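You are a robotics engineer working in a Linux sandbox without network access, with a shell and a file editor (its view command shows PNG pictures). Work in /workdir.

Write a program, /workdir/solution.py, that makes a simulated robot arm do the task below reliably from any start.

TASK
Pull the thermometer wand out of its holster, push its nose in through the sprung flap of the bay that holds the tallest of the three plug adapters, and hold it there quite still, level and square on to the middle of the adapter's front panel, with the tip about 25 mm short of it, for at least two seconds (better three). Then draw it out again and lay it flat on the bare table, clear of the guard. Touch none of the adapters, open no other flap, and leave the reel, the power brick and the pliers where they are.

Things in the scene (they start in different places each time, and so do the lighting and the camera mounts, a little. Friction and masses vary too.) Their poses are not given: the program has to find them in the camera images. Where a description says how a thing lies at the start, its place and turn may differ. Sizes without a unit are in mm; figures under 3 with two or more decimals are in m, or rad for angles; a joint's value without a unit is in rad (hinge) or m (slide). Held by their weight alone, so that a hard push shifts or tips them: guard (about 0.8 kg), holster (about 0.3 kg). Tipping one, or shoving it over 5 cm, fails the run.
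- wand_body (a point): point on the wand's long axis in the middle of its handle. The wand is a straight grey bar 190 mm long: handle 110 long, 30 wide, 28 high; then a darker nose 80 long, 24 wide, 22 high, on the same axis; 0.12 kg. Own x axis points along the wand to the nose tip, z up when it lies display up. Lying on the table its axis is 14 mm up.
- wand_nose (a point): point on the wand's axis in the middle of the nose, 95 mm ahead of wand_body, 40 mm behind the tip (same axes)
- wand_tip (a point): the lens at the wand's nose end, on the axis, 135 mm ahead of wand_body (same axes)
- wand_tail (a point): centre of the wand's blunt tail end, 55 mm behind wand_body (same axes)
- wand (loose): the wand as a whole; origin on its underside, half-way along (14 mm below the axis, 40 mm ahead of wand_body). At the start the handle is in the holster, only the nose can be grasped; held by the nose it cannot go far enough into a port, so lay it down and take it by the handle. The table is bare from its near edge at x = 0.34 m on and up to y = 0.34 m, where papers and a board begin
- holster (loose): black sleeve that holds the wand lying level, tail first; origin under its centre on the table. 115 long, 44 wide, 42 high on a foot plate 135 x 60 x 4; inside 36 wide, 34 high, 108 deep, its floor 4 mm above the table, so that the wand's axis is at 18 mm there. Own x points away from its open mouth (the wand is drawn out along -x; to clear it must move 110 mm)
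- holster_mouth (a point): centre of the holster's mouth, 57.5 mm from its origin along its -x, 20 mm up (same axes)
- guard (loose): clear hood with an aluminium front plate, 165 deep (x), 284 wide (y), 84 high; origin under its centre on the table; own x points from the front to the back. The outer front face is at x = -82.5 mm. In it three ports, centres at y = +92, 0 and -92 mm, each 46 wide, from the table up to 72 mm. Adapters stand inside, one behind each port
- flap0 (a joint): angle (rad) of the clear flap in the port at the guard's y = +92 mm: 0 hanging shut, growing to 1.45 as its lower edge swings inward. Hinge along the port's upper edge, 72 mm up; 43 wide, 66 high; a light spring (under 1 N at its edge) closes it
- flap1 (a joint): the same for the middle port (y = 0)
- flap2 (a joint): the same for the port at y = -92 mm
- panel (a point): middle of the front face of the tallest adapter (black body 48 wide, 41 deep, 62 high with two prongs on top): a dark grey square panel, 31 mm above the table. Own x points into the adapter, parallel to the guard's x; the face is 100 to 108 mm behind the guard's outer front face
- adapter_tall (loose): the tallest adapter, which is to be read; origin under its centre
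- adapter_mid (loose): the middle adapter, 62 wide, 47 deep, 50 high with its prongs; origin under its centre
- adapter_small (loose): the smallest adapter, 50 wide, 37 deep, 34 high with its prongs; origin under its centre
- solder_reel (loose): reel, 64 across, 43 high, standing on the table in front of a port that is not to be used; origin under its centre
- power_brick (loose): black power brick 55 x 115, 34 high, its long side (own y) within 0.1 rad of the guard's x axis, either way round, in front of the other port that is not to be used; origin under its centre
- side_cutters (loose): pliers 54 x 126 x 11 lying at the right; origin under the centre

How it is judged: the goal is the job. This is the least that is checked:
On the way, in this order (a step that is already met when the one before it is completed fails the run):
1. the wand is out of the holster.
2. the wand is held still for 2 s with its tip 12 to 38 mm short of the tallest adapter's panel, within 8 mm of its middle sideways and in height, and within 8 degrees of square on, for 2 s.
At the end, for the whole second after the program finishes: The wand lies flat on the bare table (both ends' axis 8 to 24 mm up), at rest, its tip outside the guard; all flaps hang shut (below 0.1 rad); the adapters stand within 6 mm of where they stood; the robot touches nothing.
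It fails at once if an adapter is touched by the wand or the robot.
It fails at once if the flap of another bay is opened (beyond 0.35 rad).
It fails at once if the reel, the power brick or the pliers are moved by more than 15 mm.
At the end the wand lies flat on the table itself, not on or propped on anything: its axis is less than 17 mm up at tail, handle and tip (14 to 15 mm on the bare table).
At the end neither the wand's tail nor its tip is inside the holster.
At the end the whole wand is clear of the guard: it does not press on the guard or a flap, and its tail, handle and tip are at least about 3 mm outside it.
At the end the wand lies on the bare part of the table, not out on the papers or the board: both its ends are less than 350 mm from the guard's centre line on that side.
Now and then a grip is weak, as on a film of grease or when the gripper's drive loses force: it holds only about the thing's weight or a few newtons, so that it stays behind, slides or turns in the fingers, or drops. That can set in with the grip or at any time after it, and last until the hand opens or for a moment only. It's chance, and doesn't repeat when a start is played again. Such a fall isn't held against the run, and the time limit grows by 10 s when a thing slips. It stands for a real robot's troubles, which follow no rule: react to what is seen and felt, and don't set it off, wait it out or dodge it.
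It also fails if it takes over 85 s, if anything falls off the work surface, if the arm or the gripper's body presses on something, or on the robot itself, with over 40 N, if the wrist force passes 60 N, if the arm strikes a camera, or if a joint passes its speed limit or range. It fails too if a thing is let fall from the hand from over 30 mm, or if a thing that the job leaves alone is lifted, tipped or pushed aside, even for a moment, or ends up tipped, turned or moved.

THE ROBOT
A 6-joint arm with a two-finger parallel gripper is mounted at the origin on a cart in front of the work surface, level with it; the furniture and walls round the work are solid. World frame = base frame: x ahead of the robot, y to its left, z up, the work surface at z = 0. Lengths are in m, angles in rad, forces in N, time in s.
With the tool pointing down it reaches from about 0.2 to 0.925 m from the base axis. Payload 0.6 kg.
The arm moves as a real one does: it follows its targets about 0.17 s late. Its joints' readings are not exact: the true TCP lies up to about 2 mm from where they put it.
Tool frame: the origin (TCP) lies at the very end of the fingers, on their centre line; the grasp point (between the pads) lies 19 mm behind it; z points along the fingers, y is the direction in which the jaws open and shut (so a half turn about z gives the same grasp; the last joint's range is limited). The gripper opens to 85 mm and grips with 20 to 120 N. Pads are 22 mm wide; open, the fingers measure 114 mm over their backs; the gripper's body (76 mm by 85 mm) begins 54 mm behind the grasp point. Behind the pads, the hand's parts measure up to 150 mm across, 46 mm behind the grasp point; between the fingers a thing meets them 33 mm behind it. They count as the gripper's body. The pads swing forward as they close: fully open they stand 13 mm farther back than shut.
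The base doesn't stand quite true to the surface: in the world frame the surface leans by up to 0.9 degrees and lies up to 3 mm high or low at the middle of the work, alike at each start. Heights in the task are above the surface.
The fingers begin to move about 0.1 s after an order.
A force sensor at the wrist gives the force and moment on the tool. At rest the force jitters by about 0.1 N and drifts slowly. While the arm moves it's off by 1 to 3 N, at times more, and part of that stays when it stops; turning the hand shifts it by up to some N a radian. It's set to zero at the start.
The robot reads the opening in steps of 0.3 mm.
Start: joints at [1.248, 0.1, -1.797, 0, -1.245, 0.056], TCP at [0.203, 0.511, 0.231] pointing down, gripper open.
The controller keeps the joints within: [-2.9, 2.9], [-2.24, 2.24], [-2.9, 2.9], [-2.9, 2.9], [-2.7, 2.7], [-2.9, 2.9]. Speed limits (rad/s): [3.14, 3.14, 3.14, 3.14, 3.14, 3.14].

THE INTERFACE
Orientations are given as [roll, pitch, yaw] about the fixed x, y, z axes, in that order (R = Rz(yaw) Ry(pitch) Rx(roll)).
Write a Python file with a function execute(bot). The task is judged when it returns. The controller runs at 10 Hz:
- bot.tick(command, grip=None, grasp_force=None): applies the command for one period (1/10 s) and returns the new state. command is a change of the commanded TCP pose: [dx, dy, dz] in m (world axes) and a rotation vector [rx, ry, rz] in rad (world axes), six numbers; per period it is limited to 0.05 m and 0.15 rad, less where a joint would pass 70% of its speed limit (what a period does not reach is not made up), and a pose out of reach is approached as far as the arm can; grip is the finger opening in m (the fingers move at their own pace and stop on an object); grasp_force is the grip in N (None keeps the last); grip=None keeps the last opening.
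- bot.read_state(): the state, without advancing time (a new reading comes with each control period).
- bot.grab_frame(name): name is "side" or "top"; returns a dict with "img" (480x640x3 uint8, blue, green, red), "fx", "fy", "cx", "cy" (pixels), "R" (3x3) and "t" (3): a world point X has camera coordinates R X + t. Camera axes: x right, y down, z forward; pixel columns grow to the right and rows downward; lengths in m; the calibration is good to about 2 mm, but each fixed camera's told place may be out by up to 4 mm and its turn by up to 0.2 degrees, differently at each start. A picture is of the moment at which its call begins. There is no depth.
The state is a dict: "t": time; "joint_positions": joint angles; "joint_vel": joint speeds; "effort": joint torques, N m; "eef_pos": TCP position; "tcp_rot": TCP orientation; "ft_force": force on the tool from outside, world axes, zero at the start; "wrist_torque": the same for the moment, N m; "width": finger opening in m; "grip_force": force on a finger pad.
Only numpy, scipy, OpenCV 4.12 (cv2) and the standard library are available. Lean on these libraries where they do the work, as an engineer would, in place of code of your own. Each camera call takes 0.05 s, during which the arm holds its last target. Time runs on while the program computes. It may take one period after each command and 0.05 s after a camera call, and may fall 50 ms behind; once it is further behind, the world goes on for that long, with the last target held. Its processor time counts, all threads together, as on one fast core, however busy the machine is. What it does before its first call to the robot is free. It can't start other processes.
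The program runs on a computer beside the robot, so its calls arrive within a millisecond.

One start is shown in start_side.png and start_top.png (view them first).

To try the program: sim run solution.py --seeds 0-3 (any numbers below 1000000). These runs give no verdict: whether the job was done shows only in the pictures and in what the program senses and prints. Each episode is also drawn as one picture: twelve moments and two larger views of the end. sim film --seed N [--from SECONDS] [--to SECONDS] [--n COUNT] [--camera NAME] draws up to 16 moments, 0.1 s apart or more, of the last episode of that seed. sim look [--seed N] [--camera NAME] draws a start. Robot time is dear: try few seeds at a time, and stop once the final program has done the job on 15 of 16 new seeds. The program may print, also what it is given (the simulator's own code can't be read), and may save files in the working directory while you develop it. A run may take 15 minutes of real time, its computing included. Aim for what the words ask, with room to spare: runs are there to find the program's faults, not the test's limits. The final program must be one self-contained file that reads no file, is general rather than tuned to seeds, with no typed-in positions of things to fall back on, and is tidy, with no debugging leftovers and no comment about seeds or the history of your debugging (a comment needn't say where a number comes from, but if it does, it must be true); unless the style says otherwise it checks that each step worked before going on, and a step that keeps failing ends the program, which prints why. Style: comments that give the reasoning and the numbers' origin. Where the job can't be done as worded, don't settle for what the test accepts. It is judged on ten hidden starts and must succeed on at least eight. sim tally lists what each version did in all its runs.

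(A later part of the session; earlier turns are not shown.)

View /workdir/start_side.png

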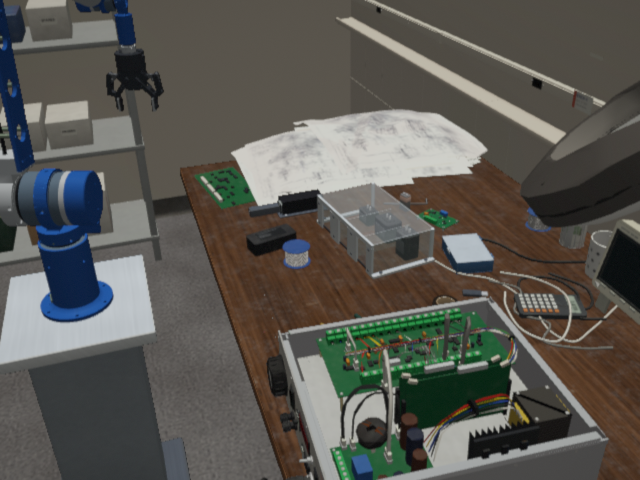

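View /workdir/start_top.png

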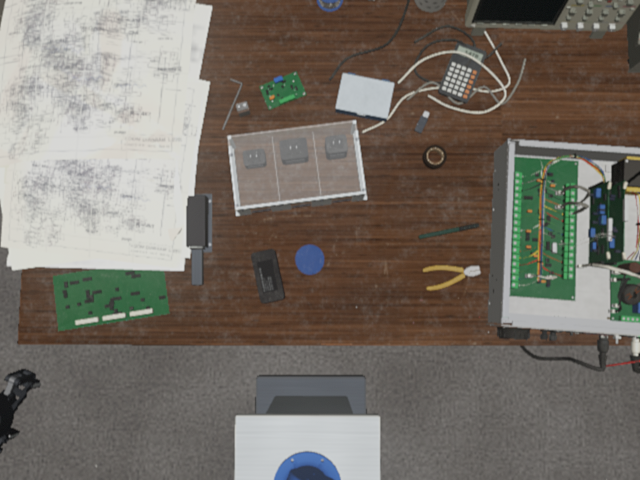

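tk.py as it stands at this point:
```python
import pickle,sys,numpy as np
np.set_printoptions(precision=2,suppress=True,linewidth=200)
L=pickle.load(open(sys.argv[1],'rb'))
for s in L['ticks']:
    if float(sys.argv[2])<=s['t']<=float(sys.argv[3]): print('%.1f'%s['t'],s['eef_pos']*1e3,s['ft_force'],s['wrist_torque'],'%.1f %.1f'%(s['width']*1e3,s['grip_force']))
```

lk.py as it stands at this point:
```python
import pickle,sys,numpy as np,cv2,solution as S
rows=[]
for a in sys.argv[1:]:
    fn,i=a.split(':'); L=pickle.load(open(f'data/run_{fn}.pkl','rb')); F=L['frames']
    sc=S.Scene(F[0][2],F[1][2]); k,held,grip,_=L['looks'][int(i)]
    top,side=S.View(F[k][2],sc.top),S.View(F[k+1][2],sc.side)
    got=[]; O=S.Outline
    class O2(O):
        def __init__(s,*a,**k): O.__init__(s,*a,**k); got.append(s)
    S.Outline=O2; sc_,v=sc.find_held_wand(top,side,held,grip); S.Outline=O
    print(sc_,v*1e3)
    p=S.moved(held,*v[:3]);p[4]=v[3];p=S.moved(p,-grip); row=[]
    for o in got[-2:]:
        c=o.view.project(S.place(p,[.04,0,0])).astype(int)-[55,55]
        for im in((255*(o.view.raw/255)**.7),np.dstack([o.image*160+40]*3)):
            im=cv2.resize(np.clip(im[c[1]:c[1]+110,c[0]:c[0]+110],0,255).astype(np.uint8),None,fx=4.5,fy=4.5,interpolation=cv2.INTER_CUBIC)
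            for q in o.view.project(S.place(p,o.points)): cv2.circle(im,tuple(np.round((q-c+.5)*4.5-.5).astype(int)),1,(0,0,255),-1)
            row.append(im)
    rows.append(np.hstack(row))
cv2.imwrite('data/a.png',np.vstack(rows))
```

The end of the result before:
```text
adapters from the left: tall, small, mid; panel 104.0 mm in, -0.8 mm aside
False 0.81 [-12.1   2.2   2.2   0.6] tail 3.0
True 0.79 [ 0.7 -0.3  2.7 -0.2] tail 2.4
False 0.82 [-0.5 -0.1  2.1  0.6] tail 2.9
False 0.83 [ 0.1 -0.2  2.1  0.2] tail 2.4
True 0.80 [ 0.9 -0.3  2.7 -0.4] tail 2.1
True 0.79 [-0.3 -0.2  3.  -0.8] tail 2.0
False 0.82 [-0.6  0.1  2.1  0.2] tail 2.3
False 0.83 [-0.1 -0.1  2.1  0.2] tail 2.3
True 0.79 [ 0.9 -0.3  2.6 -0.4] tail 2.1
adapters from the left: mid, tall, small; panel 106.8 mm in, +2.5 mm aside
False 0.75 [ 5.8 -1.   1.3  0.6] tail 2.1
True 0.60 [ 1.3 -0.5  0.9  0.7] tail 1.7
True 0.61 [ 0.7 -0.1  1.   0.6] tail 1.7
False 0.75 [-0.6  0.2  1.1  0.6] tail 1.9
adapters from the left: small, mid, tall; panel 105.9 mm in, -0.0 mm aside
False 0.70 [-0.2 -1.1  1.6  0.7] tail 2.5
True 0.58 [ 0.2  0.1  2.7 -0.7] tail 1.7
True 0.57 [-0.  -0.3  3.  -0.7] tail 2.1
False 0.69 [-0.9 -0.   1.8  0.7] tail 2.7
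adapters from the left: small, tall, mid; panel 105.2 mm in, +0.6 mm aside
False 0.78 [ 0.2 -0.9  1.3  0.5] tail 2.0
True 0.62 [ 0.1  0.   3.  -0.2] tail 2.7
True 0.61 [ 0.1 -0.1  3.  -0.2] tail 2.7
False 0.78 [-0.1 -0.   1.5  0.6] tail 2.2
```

```bash
cd /workdir; rm data/run_*; cat solution.py hooks.py > dev.py; sim run dev.py --seeds 6-11 | grep -v drawn
```

```text
seed 6: ran (44.13 s, 0.73 s of it while the program computed)
  peaks (forces smoothed over 0.04 s; joint_speed as a share of its limit): {'wrist_N': 14.45, 'joint_speed': 0.55}
  printed:
    /workdir/data/run_535101522.pkl
    adapters from the left: small, tall, mid; panel 106.9 mm in, -2.3 mm aside
      9.2 s  table at +2.0 and +0.7 mm
      9.2 s  taking the wand 43 mm from its tip
          look 13.9 0.78 [ 1.1  0.4 -2.6  0.1] tipup -2.6 tailup -2.4 est [ 0.  0. 92.] F 56
          found [461.  111.4  14.  156.    0. ] clear 13 bare 14 holster [-0.  -0.   0.  -0.1  0. ]
     19.4 s  taking the wand 118 mm from its tip
          look 23.6 0.55 [-0.5  0.5  0.4  0.6] tipup -0.7 tailup 1.1 est [-0.5 -0.5 17. ] F 57
          look 29.2 0.71 [ 0.9 -0.3  1.2  0.8] tipup -0.5 tailup 2.3 est [-1.1 -0.7 17.9] F 56
          look 31.9 0.59 [ 0.4 -0.4  2.4  0.3] tipup 1.9 tailup 2.8 est [-0.7 -0.9 17.5] F 56
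     31.9 s  tip 24.5 mm short of the panel, +0.3 mm aside
          look 35.2 0.59 [-0.1  0.2  2.5 -0. ] tipup 2.6 tailup 2.5 est [-0.5 -1.3 17.3] F 56
     35.2 s  tip 24.5 mm short of the panel, -0.2 mm aside
          look 37.0 0.70 [-0.4  0.1  1.3  0.9] tipup -0.5 tailup 2.4 est [-0.6 -1.1 17.4] F 56
          found [399.4 -53.5  14.  358.3   0. ] clear 23 bare 25 holster [-0.1  0.   0.  -0.1  0. ]
     42.6 s  done: the adapter is read and the wand lies on the bare table
seed 7: ran (43.69 s, 0.79 s of it while the program computed)
  peaks (forces smoothed over 0.04 s; joint_speed as a share of its limit): {'wrist_N': 11.51, 'joint_speed': 0.53}
  printed:
    /workdir/data/run_358516776.pkl
    adapters from the left: small, mid, tall; panel 104.6 mm in, -0.6 mm aside
     10.2 s  table at +2.3 and +0.2 mm
     10.2 s  taking the wand 43 mm from its tip
          look 14.9 0.48 [-23.2   1.9  -2.5   2.2] tipup -4.2 tailup 3.3 est [ 0.  0. 92.] F 57
     14.9 s  the wand has slid -23 mm, sunk +2 mm and tipped +2 degrees in the fingers
          found [464.4 264.1  14.  176.6   0. ] clear 6 bare 2 holster [ 0.2  0.   0.  -0.2  0. ]
     19.1 s  taking the wand 118 mm from its tip
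          look 23.4 0.70 [-0.4  0.9 -1.9 -0.2] tipup -1.4 tailup -2.1 est [ 0.  0. 17.] F 57
          look 29.5 0.66 [-4.7 -0.8  0.9  0.8] tipup -0.7 tailup 1.9 est [ 0.1 -0.9 17.2] F 57
          look 32.3 0.48 [-0.1  0.   1.5  0. ] tipup 1.4 tailup 1.5 est [-2.3 -1.4 19.5] F 57
     32.3 s  tip 24.9 mm short of the panel, +0.7 mm aside
          look 35.6 0.48 [-0.2 -0.1  1.7  0. ] tipup 1.7 tailup 1.8 est [-2.3 -1.3 19.5] F 57
     35.6 s  tip 25.0 mm short of the panel, -0.1 mm aside
          look 37.4 0.65 [-0.3 -0.1  0.9  0.8] tipup -0.7 tailup 2.0 est [-2.4 -1.4 19.6] F 57
          found [ 422.1 -128.8   14.   355.8    0. ] clear 20 bare 22 holster [ 0.2  0.   0.  -0.2  0. ]
     42.2 s  done: the adapter is read and the wand lies on the bare table
seed 8: ran (44.54 s, 0.74 s of it while the program computed)
  peaks (forces smoothed over 0.04 s; joint_speed as a share of its limit): {'wrist_N': 14.05, 'joint_speed': 0.55}
  printed:
    /workdir/data/run_488968659.pkl
    adapters from the left: small, tall, mid; panel 102.7 mm in, -0.3 mm aside
      9.2 s  table at +1.5 and +0.2 mm
      9.2 s  taking the wand 43 mm from its tip
          look 13.9 0.61 [ 1.5  2.1 -4.5  2.3] tipup -6.3 tailup 1.5 est [ 0.  0. 92.] F 56
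          found [450.5 154.4  14.  149.8   0. ] clear 13 bare 12 holster [ 0.2  0.1  0.  -0.4  0. ]
     21.2 s  taking the wand 118 mm from its tip
          look 25.5 0.46 [ 0.2  0.4 -1.4 -0.2] tipup -1.0 tailup -1.7 est [-0.8 -2.  17. ] F 56
          look 30.8 0.67 [ 0.6 -1.3  0.8  1.1] tipup -1.4 tailup 2.1 est [-1.5 -2.  17.4] F 56
          look 33.4 0.59 [ 0.6 -0.2  2.3 -0.8] tipup 3.9 tailup 1.4 est [-1.2 -3.1 17. ] F 56
     33.4 s  tip 24.3 mm short of the panel, +0.5 mm aside
          look 36.7 0.58 [ 0.   0.2  2.4 -0.9] tipup 4.3 tailup 1.2 est [-0.9 -3.2 16.8] F 56
     36.7 s  tip 24.2 mm short of the panel, +0.0 mm aside
          look 38.5 0.68 [-0.4 -0.1  0.8  1.2] tipup -1.6 tailup 2.2 est [-0.9 -3.  16.8] F 56
          found [386.2  14.6  14.  338.5   0. ] clear 16 bare 19 holster [ 0.2  0.1  0.  -0.4  0. ]
     43.0 s  done: the adapter is read and the wand lies on the bare table
seed 9: ran (68.18 s, 1.27 s of it while the program computed)
  peaks (forces smoothed over 0.04 s; joint_speed as a share of its limit): {'wrist_N': 22.04, 'joint_speed': 0.53}
  printed:
    /workdir/data/run_378073500.pkl
    adapters from the left: tall, mid, small; panel 107.8 mm in, +2.2 mm aside
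      9.1 s  table at +1.4 and +0.6 mm
      9.1 s  taking the wand 43 mm from its tip
          look 13.8 0.49 [-23.1  -0.   -3.    0.8] tipup -3.6 tailup -1.0 est [ 0.  0. 92.] F 56
     13.8 s  the wand has slid -23 mm, sunk +3 mm and tipped +1 degrees in the fingers
          found [395.9 182.4  14.  182.1   0. ] clear 4 bare -15 holster [0.1 0.1 0.  0.1 0. ]
     18.1 s  taking the wand 118 mm from its tip
          look 22.3 0.62 [ 2.2 -2.  -0.7  0.3] tipup -1.2 tailup -0.3 est [ 0.  0. 17.] F 57
          look 28.4 0.68 [ 7.9 -1.9 -1.2  2.9] tipup -7.2 tailup 2.4 est [-1.1  1.9 16. ] F 61
     28.4 s  the wand has slid +8 mm, sunk +1 mm and tipped +3 degrees in the fingers
          look 28.8 0.68 [ 0.2 -1.9 -0.7  2.9] tipup -7.1 tailup 2.5 est [-1.1  1.9  8.1] F 61
     28.8 s  the wand has slid +0 mm, sunk +1 mm and tipped +3 degrees in the fingers
          found [433.   52.2  14.    3.9   0. ] clear 22 bare 23 holster [0.1 0.1 0.  0.1 0. ]
     33.1 s  taking the wand 118 mm from its tip
          look 37.4 0.69 [-0.5 -1.3  0.6  0.2] tipup 0.1 tailup 0.8 est [-1.1  1.9 17. ] F 56
          look 39.1 0.67 [-0.4 -0.4  0.4  1.4] tipup -2.5 tailup 2.2 est [-1.   0.7 17.4] F 27
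          look 41.8 0.56 [ 0.4 -0.2 -4.1  9.1] tipup -22.7 tailup 7.4 est [-1.1  0.3 17.6] F 27
     43.6 s  the wand has slid +0 mm, sunk +4 mm and tipped +9 degrees in the fingers
          look 43.9 0.67 [-1.   0.  -3.4  8.5] tipup -20.8 tailup 7.3 est [-1.1  0.3 17.2] F 27
     43.9 s  the wand has slid -1 mm, sunk +3 mm and tipped +8 degrees in the fingers
          found [435.8  53.1  14.    3.9   0. ] clear 19 bare 21 holster [0.2 0.1 0.  0.1 0. ]
     48.5 s  taking the wand 118 mm from its tip
          look 52.8 0.68 [-0.2  0.4  0.4  0.2] tipup 0.1 tailup 0.7 est [-1.1  0.3 17. ] F 56
          look 54.4 0.67 [-0.3 -0.4  0.7  0.1] tipup 0.5 tailup 0.8 est [-1.2  0.7 17.1] F 56
          look 57.1 0.55 [ 1.1 -0.5  1.7  0.3] tipup 1.2 tailup 2.0 est [-1.3  0.4 17.3] F 56
     57.1 s  tip 23.9 mm short of the panel, -0.4 mm aside
          look 60.4 0.55 [ 0.1  0.1  1.8 -0.3] tipup 2.3 tailup 1.4 est [-0.8 -0.  16.8] F 56
     60.4 s  tip 23.6 mm short of the panel, -0.3 mm aside
          look 62.2 0.67 [-1.1  0.2  0.7  0.1] tipup 0.5 tailup 0.9 est [-0.8  0.1 16.7] F 56
          found [434.4  53.   14.    4.2   0. ] clear 20 bare 22 holster [0.1 0.1 0.  0.1 0. ]
     66.6 s  done: the adapter is read and the wand lies on the bare table
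seed 10: ran (52.58 s, 0.97 s of it while the program computed)
  peaks (forces smoothed over 0.04 s; joint_speed as a share of its limit): {'wrist_N': 11.07, 'joint_speed': 0.55}
  printed:
    /workdir/data/run_833130532.pkl
    adapters from the left: small, tall, mid; panel 105.3 mm in, +2.8 mm aside
      9.5 s  table at +2.1 and +0.5 mm
      9.5 s  taking the wand 43 mm from its tip
          look 14.2 0.56 [ 2.4 -0.  -0.8 -1.4] tipup 0.3 tailup -4.4 est [ 0.  0. 92.] F 56
          found [494.3 216.7  14.  177.8   0. ] clear 14 bare 19 holster [ 0.1 -0.2  0.  -0.1  0. ]
     19.2 s  taking the wand 118 mm from its tip
          look 23.5 0.71 [-0.1 -2.1 -3.1  7.9] tipup -19.5 tailup 6.9 est [-1.1 -0.1 17. ] F 19
     23.5 s  the wand has slid -0 mm, sunk +3 mm and tipped +8 degrees in the fingers
          look 23.9 0.71 [-0.  -1.7 -3.   7.8] tipup -19.1 tailup 6.8 est [-1.1 -0.1 17.1] F 20
     23.9 s  the wand has slid -0 mm, sunk +3 mm and tipped +8 degrees in the fingers
          found [484.8 219.3  14.  177.5   0. ] clear 23 bare 27 holster [ 0.1 -0.1  0.  -0.1  0. ]
     28.3 s  taking the wand 118 mm from its tip
          look 32.2 0.70 [ 1.2 -1.7 -0.2  0.4] tipup -0.9 tailup 0.3 est [-1.1 -0.1 17. ] F 57
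          look 38.4 0.62 [-1.1 -0.   1.4  0.9] tipup -0.5 tailup 2.5 est [-0.6  1.5 15.5] F 57
          look 41.1 0.49 [ 0.8 -0.6  2.9 -0.6] tipup 4.2 tailup 2.1 est [-1.1  1.5 16. ] F 57
     41.1 s  tip 24.1 mm short of the panel, -0.5 mm aside
          look 44.4 0.49 [-0.3 -0.1  2.9 -0.6] tipup 4.2 tailup 2.1 est [-0.8  0.9 15.7] F 57
     44.4 s  tip 24.3 mm short of the panel, -0.6 mm aside
          look 46.2 0.62 [-0.1  0.5  1.5  0.9] tipup -0.5 tailup 2.6 est [-1.   0.9 15.8] F 57
          found [412.4 -37.   14.  340.7   0. ] clear 24 bare 30 holster [ 0.1 -0.2  0.  -0.1  0. ]
     51.1 s  done: the adapter is read and the wand lies on the bare table
seed 11: ran (64.16 s, 1.06 s of it while the program computed)
  peaks (forces smoothed over 0.04 s; joint_speed as a share of its limit): {'wrist_N': 14.58, 'joint_speed': 0.54}
  printed:
    /workdir/data/run_566613501.pkl
    adapters from the left: mid, small, tall; panel 106.8 mm in, -2.4 mm aside
     10.0 s  table at +2.4 and +0.4 mm
     10.0 s  taking the wand 43 mm from its tip
          look 14.7 0.71 [ 2.   0.4 -2.4 -0.3] tipup -2.2 tailup -3.3 est [ 0.  0. 92.] F 57
          found [459.5 157.6  14.  165.7   0. ] clear 36 bare 27 holster [-0.  -0.   0.   0.2  0. ]
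     20.0 s  taking the wand 118 mm from its tip
          look 24.3 0.65 [-0.1  1.5 -0.4 -0.1] tipup -0.3 tailup -0.5 est [-0.8 -0.5 17. ] F 57
          look 30.1 0.69 [-5.6 -0.3  1.7  0.6] tipup 0.4 tailup 2.5 est [-3.1 -1.4 19.1] F 57
          look 32.9 0.49 [ 0.8 -2.2  3.3  1.1] tipup 1.1 tailup 4.8 est [-5.9 -1.3 21.9] F 57
     32.9 s  tip 24.1 mm short of the panel, -1.2 mm aside
          look 36.2 0.50 [-0.  -0.5  3.2  1.4] tipup 0.4 tailup 5.0 est [-5.8 -3.2 21.6] F 57
     38.0 s  the wand has slid -0 mm, sunk -3 mm and tipped +1 degrees in the fingers
          look 38.3 0.68 [-0.7  1.8  1.8  0.6] tipup 0.5 tailup 2.7 est [-5.8 -3.2 21.6] F 57
          found [ 383.6 -156.1   14.   327.     0. ] clear 18 bare 14 holster [ 0.  -0.1  0.   0.2  0. ]
     43.2 s  taking the wand 118 mm from its tip
          look 48.1 0.59 [0.6 0.3 1.9 0. ] tipup 1.9 tailup 2.0 est [-5.9 -1.6 17. ] F 57
          look 50.0 0.70 [-0.2  0.4  1.6 -0. ] tipup 1.6 tailup 1.5 est [-5.4 -1.6 16.9] F 57
          look 52.6 0.51 [ 0.9 -0.4  2.6 -0.2] tipup 2.9 tailup 2.4 est [-5.6 -1.2 16.8] F 57
     52.6 s  tip 23.9 mm short of the panel, +0.3 mm aside
          look 56.0 0.50 [-0.1  0.4  2.9 -0.9] tipup 4.7 tailup 1.8 est [-5.2 -1.5 16.4] F 57
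     56.0 s  tip 24.0 mm short of the panel, -0.1 mm aside
          look 57.8 0.70 [-0.7  0.   1.6 -0.1] tipup 1.8 tailup 1.5 est [-5.3 -1.2 16.4] F 57
          found [ 382.8 -160.7   14.   327.3    0. ] clear 21 bare 15 holster [-0.  -0.   0.   0.1  0. ]
     62.6 s  done: the adapter is read and the wand lies on the bare table
6 run
```

```bash
cd /workdir; sed -i 's/find_held_wand(top,side,held,grip)/find_held_wand(top,side,held,grip,S.local(sc.port,S.place(held,[S.TIP-grip,0,0]))[0]>.03)/' lk.py; python3 lk.py 358516776:0 378073500:0 566613501:4 488968659:0; python3 tk.py data/run_378073500.pkl 21.3 28.6; echo; python3 tk.py data/run_378073500.pkl 37.3 41;echo; python3 tk.py data/run_833130532.pkl 22.3 25.5
```

View /workdir/data/a.png

```text
adapters from the left: small, mid, tall; panel 104.6 mm in, -0.6 mm aside
0.47833725810050964 [-23.24742324   1.85144013  -2.47397368  39.16217826]
adapters from the left: tall, mid, small; panel 107.8 mm in, +2.2 mm aside
0.49003538489341736 [-2.31071931e+01 -1.48950468e-02 -2.99727365e+00  1.33096649e+01]
adapters from the left: mid, small, tall; panel 106.8 mm in, -2.4 mm aside
0.49572667479515076 [-1.69569921e-02 -5.22046120e-01  3.17478605e+00  2.40566215e+01]
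adapters from the left: small, tall, mid; panel 102.7 mm in, -0.3 mm aside
0.6123926639556885 [ 1.46741525  2.11102781 -4.54052029 40.94384154]
21.4 [378.91 181.62   5.18] [-2.71  2.85 -0.17] [-0.02 -0.02  0.01] 47.9 0.0
21.5 [378.97 181.62   5.19] [-2.72  2.94 -0.14] [-0.02 -0.02  0.02] 34.7 0.0
21.6 [379.31 181.75   5.4 ] [-3.36  2.95  4.05] [-0.08  0.13  0.01] 28.9 57.4
21.7 [379.31 181.77   5.4 ] [-3.25  3.05  4.02] [-0.07  0.12  0.01] 28.9 57.4
21.8 [379.31 181.75   5.42] [-1.9   3.64  1.34] [ 0.06 -0.11  0.01] 28.9 57.1
21.9 [378.04 181.03   6.61] [-2.53  2.93 -1.89] [-0.02 -0.05  0.01] 28.9 56.7
22.0 [377.43 180.68  11.48] [-3.04  2.7  -1.2 ] [-0.03 -0.02  0.  ] 28.9 56.7
22.1 [378.83 181.49  17.38] [-2.47  2.64 -1.08] [-0.02 -0.05  0.01] 28.9 56.7
22.2 [379.73 181.97  20.24] [-2.68  2.84 -1.31] [-0.01 -0.06  0.01] 28.9 56.7
22.3 [379.59 181.93  20.75] [-2.77  2.86 -1.67] [-0.02 -0.05  0.01] 28.9 56.7
22.6 [379.4  182.09  21.03] [-2.48  2.95 -2.02] [-0.01 -0.05  0.01] 28.9 56.7
22.7 [379.15 182.    23.56] [-2.69  2.76 -2.77] [-0.01 -0.04  0.  ] 28.9 56.7
22.8 [379.15 182.01  30.65] [-2.78  2.86 -2.19] [-0.02 -0.04  0.01] 28.9 56.7
22.9 [379.66 182.35  41.4 ] [-2.74  2.75 -2.06] [-0.02 -0.04  0.01] 28.9 56.7
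23.0 [380.28 182.75  52.3 ] [-2.38  3.51 -2.08] [-0.02 -0.04  0.01] 28.9 56.7
23.1 [380.6  182.97  59.43] [-2.47  2.26 -0.67] [-0.01 -0.04  0.01] 28.9 56.7
23.2 [380.32 182.81  61.81] [-2.88  2.55 -1.37] [-0.02 -0.05  0.01] 28.9 56.7
23.3 [379.86 182.49  62.  ] [-2.67  2.75 -1.65] [-0.02 -0.04  0.01] 28.9 56.7
23.4 [380.08 181.76  62.03] [-2.36  2.8  -1.87] [-0.01 -0.03  0.01] 28.9 56.7
23.5 [381.08 180.3   62.27] [-2.56  2.86 -1.78] [-0.02 -0.04  0.01] 28.9 56.7
23.6 [382.44 178.13  62.47] [-2.51  2.98 -0.97] [-0.02 -0.04  0.  ] 28.9 56.7
23.7 [384.11 175.35  62.64] [-1.86  3.63 -1.55] [-0.02 -0.04  0.  ] 28.9 56.7
23.8 [386.09 171.95  62.7 ] [-2.36  3.2  -1.95] [-0.03 -0.03  0.  ] 28.9 56.7
23.9 [388.37 167.97  62.71] [-1.46  2.59 -2.  ] [-0.03 -0.04 -0.  ] 28.9 56.7
24.0 [390.89 163.5   62.73] [-1.36  2.5  -2.49] [-0.03 -0.04 -0.01] 28.9 56.7
24.1 [393.63 158.64  62.74] [-1.7   2.55 -1.99] [-0.03 -0.03 -0.01] 28.9 56.7
24.2 [396.59 153.39  62.75] [-1.47  2.52 -1.67] [-0.03 -0.02 -0.01] 28.9 56.7
24.3 [399.67 147.83  62.77] [-0.34  2.94 -2.06] [-0.04 -0.02 -0.01] 28.9 56.7
24.4 [402.89 141.99  62.79] [-0.7   1.85 -2.54] [-0.04 -0.02 -0.01] 28.9 56.7
24.5 [406.18 135.95  62.79] [ 0.49  1.75 -2.4 ] [-0.03 -0.01 -0.01] 28.9 56.7
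24.6 [409.54 129.78  62.85] [ 0.69  2.33 -2.58] [-0.04 -0.01 -0.01] 28.9 56.7
24.7 [412.86 123.51  62.85] [-0.22  0.79 -2.03] [-0.04 -0.01 -0.01] 28.9 56.5
24.8 [416.15 117.19  62.87] [-0.31  1.53 -1.47] [-0.04 -0.01 -0.01] 28.9 61.2
24.9 [419.4  110.89  62.88] [ 0.42  1.85 -2.45] [-0.03 -0.   -0.02] 28.9 61.2
25.0 [422.57 104.63  62.92] [-0.1   1.3  -1.36] [-0.03  0.   -0.01] 28.9 61.3
25.1 [425.63  98.44  62.93] [ 0.12  0.22 -1.19] [-0.03  0.   -0.01] 28.9 61.3
25.2 [428.55  92.42  62.93] [-0.26  0.23 -0.92] [-0.03  0.01  0.  ] 28.9 61.3
25.3 [431.31  86.54  62.93] [-0.73 -0.92 -2.36] [-0.02  0.    0.  ] 28.9 61.3
25.4 [433.94  80.85  62.97] [-0.43 -0.95 -1.04] [-0.03  0.01  0.01] 28.9 61.3
25.5 [436.39  75.4   62.98] [-0.59 -0.96 -0.8 ] [-0.02  0.01  0.02] 28.9 61.3
25.6 [438.62  70.14  62.99] [-1.29 -1.01 -1.98] [-0.02  0.01  0.01] 28.9 61.3
25.7 [440.67  65.18  63.  ] [-0.5  -1.12 -1.56] [-0.02  0.02  0.03] 28.9 61.3
25.8 [442.54  60.49  63.02] [-1.52 -1.74 -1.5 ] [-0.02  0.01  0.03] 28.9 61.3
25.9 [444.18  56.08  62.99] [-1.45 -1.37 -1.77] [-0.01  0.02  0.03] 28.9 61.3
26.0 [445.63  51.92  63.01] [-1.08 -1.09 -1.35] [-0.01  0.01  0.04] 28.9 61.3
26.1 [446.9   48.1   63.04] [-1.19 -1.58 -1.78] [-0.01  0.02  0.03] 28.9 61.3
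26.2 [447.97  44.58  63.05] [-1.02 -1.71 -1.94] [-0.    0.02  0.04] 28.9 61.3
26.3 [448.85  41.31  63.04] [-1.3  -1.27 -1.99] [-0.01  0.02  0.04] 28.9 61.3
26.4 [449.64  38.37  63.05] [-1.21 -1.91 -1.47] [-0.    0.02  0.04] 28.9 61.3
26.5 [450.27  35.51  63.04] [-0.98 -1.42 -1.21] [-0.01  0.01  0.04] 28.9 61.3
26.6 [450.7   32.97  62.94] [-1.7  -1.57 -1.56] [0.   0.02 0.04] 28.9 61.3
26.7 [451.05  30.71  62.9 ] [-1.97 -1.93 -1.64] [0.   0.02 0.05] 28.9 61.3
26.8 [451.27  28.8   62.86] [-2.23 -1.67 -2.05] [0.   0.02 0.05] 28.9 61.3
26.9 [451.4   27.11  62.85] [-1.95 -1.33 -1.57] [-0.01  0.01  0.04] 28.9 61.3
27.0 [451.5   25.69  62.86] [-1.72 -1.77 -1.55] [0.01 0.01 0.05] 28.9 61.3
27.1 [451.56  24.51  62.86] [-1.75 -1.89 -1.45] [0.   0.01 0.05] 28.9 61.3
27.2 [451.59  23.58  62.85] [-1.94 -1.82 -1.66] [0.   0.01 0.05] 28.9 61.3
27.3 [451.66  22.86  62.87] [-2.04 -1.66 -1.46] [0.   0.01 0.06] 28.9 61.3
27.4 [451.67  22.27  62.85] [-2.02 -1.88 -1.46] [-0.    0.01  0.05] 28.9 61.3
27.5 [451.67  21.89  62.85] [-1.72 -1.73 -1.37] [0.01 0.01 0.05] 28.9 61.3
27.6 [451.41  21.68  62.68] [-1.95 -1.76 -1.54] [0.01 0.01 0.05] 28.9 61.3
27.7 [451.31  21.6   62.7 ] [-1.94 -1.61 -1.55] [0.   0.02 0.04] 28.9 61.3
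27.8 [451.26  21.59  62.63] [-2.06 -1.61 -1.28] [-0.    0.03  0.05] 28.9 61.3
27.9 [452.08  21.68  59.78] [-2.27 -1.63 -1.17] [-0.    0.01  0.05] 28.9 61.3
28.0 [452.25  21.68  50.41] [-2.33 -1.92 -0.99] [0.   0.01 0.05] 28.9 61.3
28.1 [451.38  21.61  37.61] [-2.13 -1.66 -2.22] [0.01 0.01 0.05] 28.9 61.3
28.2 [450.37  21.46  27.96] [-2.14 -1.74 -1.91] [0.01 0.02 0.05] 28.9 61.3
28.3 [450.37  21.4   24.39] [-1.91 -1.82 -2.  ] [0.01 0.02 0.05] 28.9 61.3
28.4 [451.08  21.51  24.05] [-1.71 -1.83 -1.42] [0.   0.01 0.05] 28.9 61.3
28.6 [451.35  21.54  24.04] [-1.88 -1.76 -1.47] [0.01 0.02 0.05] 28.9 61.3

37.3 [451.75  51.37  20.77] [-1.82 -1.63 -1.34] [ 0.01 -0.01  0.05] 28.9 55.9
37.4 [451.58  51.47  21.24] [-1.98 -1.74 -1.74] [0.   0.   0.05] 28.9 55.9
37.7 [451.52  51.7   21.31] [-2.07 -1.79 -1.64] [-0.    0.01  0.05] 28.9 55.9
37.8 [452.46  52.01  19.8 ] [-1.75 -1.62 -1.44] [ 0.01 -0.01  0.05] 28.9 55.9
37.9 [452.83  52.2   16.25] [-2.16 -1.68 -1.56] [ 0.   -0.01  0.05] 28.9 55.9
38.0 [452.04  52.44  13.72] [-2.07 -2.21 -1.73] [-0.03  0.01  0.04] 28.9 55.9
38.1 [451.56  55.68  12.82] [-2.23 -2.31 -1.64] [-0.01 -0.    0.05] 28.9 55.9
38.2 [451.41  60.27  12.55] [-2.25 -0.61 -1.63] [0.09 0.01 0.06] 28.9 55.8
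38.3 [452.    58.33  12.6 ] [-2.08  0.23 -1.3 ] [0.13 0.03 0.06] 28.9 55.8
38.4 [452.96  45.94  12.66] [-1.54 -1.08 -1.59] [ 0.   -0.01  0.05] 28.9 55.8
38.5 [452.96  32.15  12.6 ] [-2.28 -2.45 -1.31] [-0.08 -0.01  0.04] 28.9 55.9
38.6 [452.78  25.23  12.61] [-1.67 -2.41 -1.66] [-0.04 -0.    0.05] 28.9 55.9
38.7 [452.85  23.31  12.97] [-1.86 -1.83 -2.15] [-0.01 -0.01  0.05] 28.9 55.8
38.8 [452.02  22.96  15.6 ] [-1.77 -1.7  -1.73] [ 0.   -0.    0.05] 29.5 32.2
38.9 [451.91  22.94  20.22] [-2.35 -1.73 -1.43] [0.   0.01 0.05] 29.5 27.4
39.0 [452.77  23.03  23.18] [-1.93 -1.84 -1.28] [ 0.   -0.01  0.05] 29.5 27.2
39.1 [452.71  23.05  23.78] [-1.9  -1.61 -1.71] [ 0.   -0.    0.05] 29.5 27.1
39.3 [452.49  23.01  23.78] [-1.94 -1.69 -1.89] [-0.   -0.    0.05] 29.5 25.7
39.4 [452.86  23.03  24.03] [-1.87 -1.65 -1.59] [ 0.   -0.02  0.04] 29.5 23.8
39.5 [453.17  23.09  24.21] [-2.07 -1.6  -1.73] [ 0.   -0.    0.05] 29.5 23.6
39.6 [453.86  23.16  24.26] [-1.96 -1.83 -1.75] [0.01 0.01 0.06] 29.5 23.6
39.7 [456.01  23.4   24.2 ] [-2.41 -1.71 -1.81] [ 0.01 -0.    0.05] 29.5 26.2
39.8 [459.98  23.82  24.15] [-2.36 -2.02 -1.83] [ 0.01 -0.01  0.05] 29.5 27.0
39.9 [465.47  24.23  24.08] [-2.47 -1.74 -1.54] [-0.   -0.    0.06] 29.5 27.0
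40.0 [472.27  24.68  24.02] [-2.15 -1.54 -1.4 ] [ 0.   -0.    0.05] 29.5 27.0
40.1 [480.17  25.24  23.97] [-2.   -1.47 -1.45] [ 0.   -0.02  0.05] 29.5 27.0
40.2 [488.83  25.81  23.95] [-3.06 -1.66 -1.84] [0.   0.02 0.05] 29.5 27.0
40.3 [498.06  26.48  23.93] [-2.44 -1.92 -0.94] [0.   0.04 0.05] 29.5 27.0
40.4 [507.65  27.15  23.95] [-2.1  -1.87 -0.89] [-0.    0.05  0.05] 29.5 27.0
40.5 [517.27  27.89  23.97] [-2.71 -1.93 -1.15] [-0.    0.05  0.05] 29.5 27.1
40.6 [526.63  28.58  24.  ] [-2.38 -1.88 -2.34] [0.   0.06 0.06] 29.5 27.1
40.7 [535.52  29.23  24.05] [-1.83 -2.3  -2.18] [-0.    0.02  0.06] 29.5 27.1
40.8 [543.58  29.81  24.12] [-2.27 -1.94 -1.3 ] [-0.    0.02  0.05] 29.5 27.1
40.9 [550.47  30.28  24.06] [-2.23 -1.86 -2.27] [-0.    0.02  0.05] 29.5 27.1
41.0 [556.09  30.7   24.09] [-2.17 -1.77 -1.55] [-0.    0.01  0.05] 29.5 27.1

22.4 [478.31 217.31   5.01] [ 1.8  -2.15  0.13] [ 0.05  0.03 -0.1 ] 47.9 0.0
22.5 [478.29 217.31   4.94] [ 1.85 -2.11 -0.02] [ 0.04  0.04 -0.1 ] 47.9 0.0
22.6 [478.29 217.32   4.91] [ 1.85 -2.18 -0.13] [ 0.04  0.03 -0.1 ] 34.7 0.0
22.7 [478.69 217.41   5.16] [ 1.54 -1.67  3.26] [ 0.09  0.11 -0.11] 28.9 57.8
22.8 [478.69 217.44   5.16] [ 1.7  -1.77  2.85] [ 0.05  0.1  -0.11] 28.9 57.8
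22.9 [478.64 217.38   5.09] [ 2.01 -1.89  1.5 ] [ 0.06 -0.05 -0.09] 29.5 28.4
23.0 [477.77 216.94   5.42] [ 1.85 -2.2  -1.25] [ 0.03  0.03 -0.09] 29.5 20.4
23.1 [476.9  216.49   8.52] [ 1.9  -1.95 -1.2 ] [ 0.02  0.04 -0.1 ] 29.5 19.8
23.2 [477.56 216.82  13.97] [ 1.7  -2.37 -0.95] [ 0.03  0.03 -0.11] 29.5 19.3
23.3 [478.73 217.46  18.57] [ 1.9  -2.33 -0.89] [ 0.03  0.03 -0.1 ] 29.5 18.8
23.4 [479.08 217.64  20.35] [ 1.66 -2.23 -1.24] [ 0.04  0.03 -0.11] 29.5 18.7
23.5 [478.94 217.56  20.57] [ 1.72 -2.19 -1.17] [ 0.04  0.03 -0.1 ] 29.5 18.6
23.7 [478.89 217.72  20.67] [ 1.77 -2.22 -1.25] [ 0.04  0.03 -0.1 ] 29.5 18.6
23.8 [478.9  217.84  20.72] [ 1.81 -2.2  -1.37] [ 0.03  0.03 -0.1 ] 29.5 18.6
23.9 [478.91 217.92  20.72] [ 1.77 -2.21 -1.29] [ 0.03  0.03 -0.1 ] 29.5 19.7
24.2 [478.84 217.95  21.02] [ 1.9  -2.13 -1.49] [ 0.03  0.03 -0.1 ] 29.5 20.0
24.3 [478.68 218.    23.33] [ 2.   -2.36 -1.02] [ 0.03  0.03 -0.1 ] 29.5 20.0
24.4 [479.11 218.38  27.33] [ 2.08 -2.38 -0.9 ] [ 0.03  0.03 -0.1 ] 29.5 20.0
24.5 [479.4  218.8   29.69] [ 1.87 -2.23 -1.14] [ 0.02  0.03 -0.1 ] 29.5 20.0
24.6 [477.11 218.95  30.43] [ 2.29 -2.05 -0.95] [ 0.04  0.01 -0.1 ] 29.5 20.0
24.7 [472.32 218.63  30.16] [ 2.21 -2.3  -0.92] [ 0.04  0.07 -0.1 ] 29.5 20.0
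24.8 [469.77 218.52  30.03] [ 1.85 -2.06 -0.81] [ 0.03  0.06 -0.11] 29.5 20.0
24.9 [469.43 218.68  29.92] [ 1.9  -2.26 -0.92] [ 0.02  0.06 -0.09] 29.5 20.0
25.0 [469.83 218.91  28.46] [ 1.98 -2.18 -0.48] [ 0.04  0.03 -0.1 ] 29.5 20.0
25.1 [469.62 218.78  24.68] [ 1.74 -2.21 -0.93] [ 0.04  0.03 -0.1 ] 29.5 20.0
25.2 [469.25 218.64  20.32] [ 1.59 -2.14 -1.17] [ 0.04  0.04 -0.09] 29.5 20.0
25.3 [469.07 218.55  16.17] [ 1.98 -2.5  -1.14] [ 0.04  0.04 -0.11] 29.5 20.0
25.4 [468.97 218.49  13.12] [ 2.24 -2.28 -0.51] [ 0.02 -0.01 -0.09] 29.5 20.1
25.5 [469.24 218.61  11.67] [ 1.78 -2.52  2.25] [-0.05  0.05 -0.09] 29.5 20.5
```

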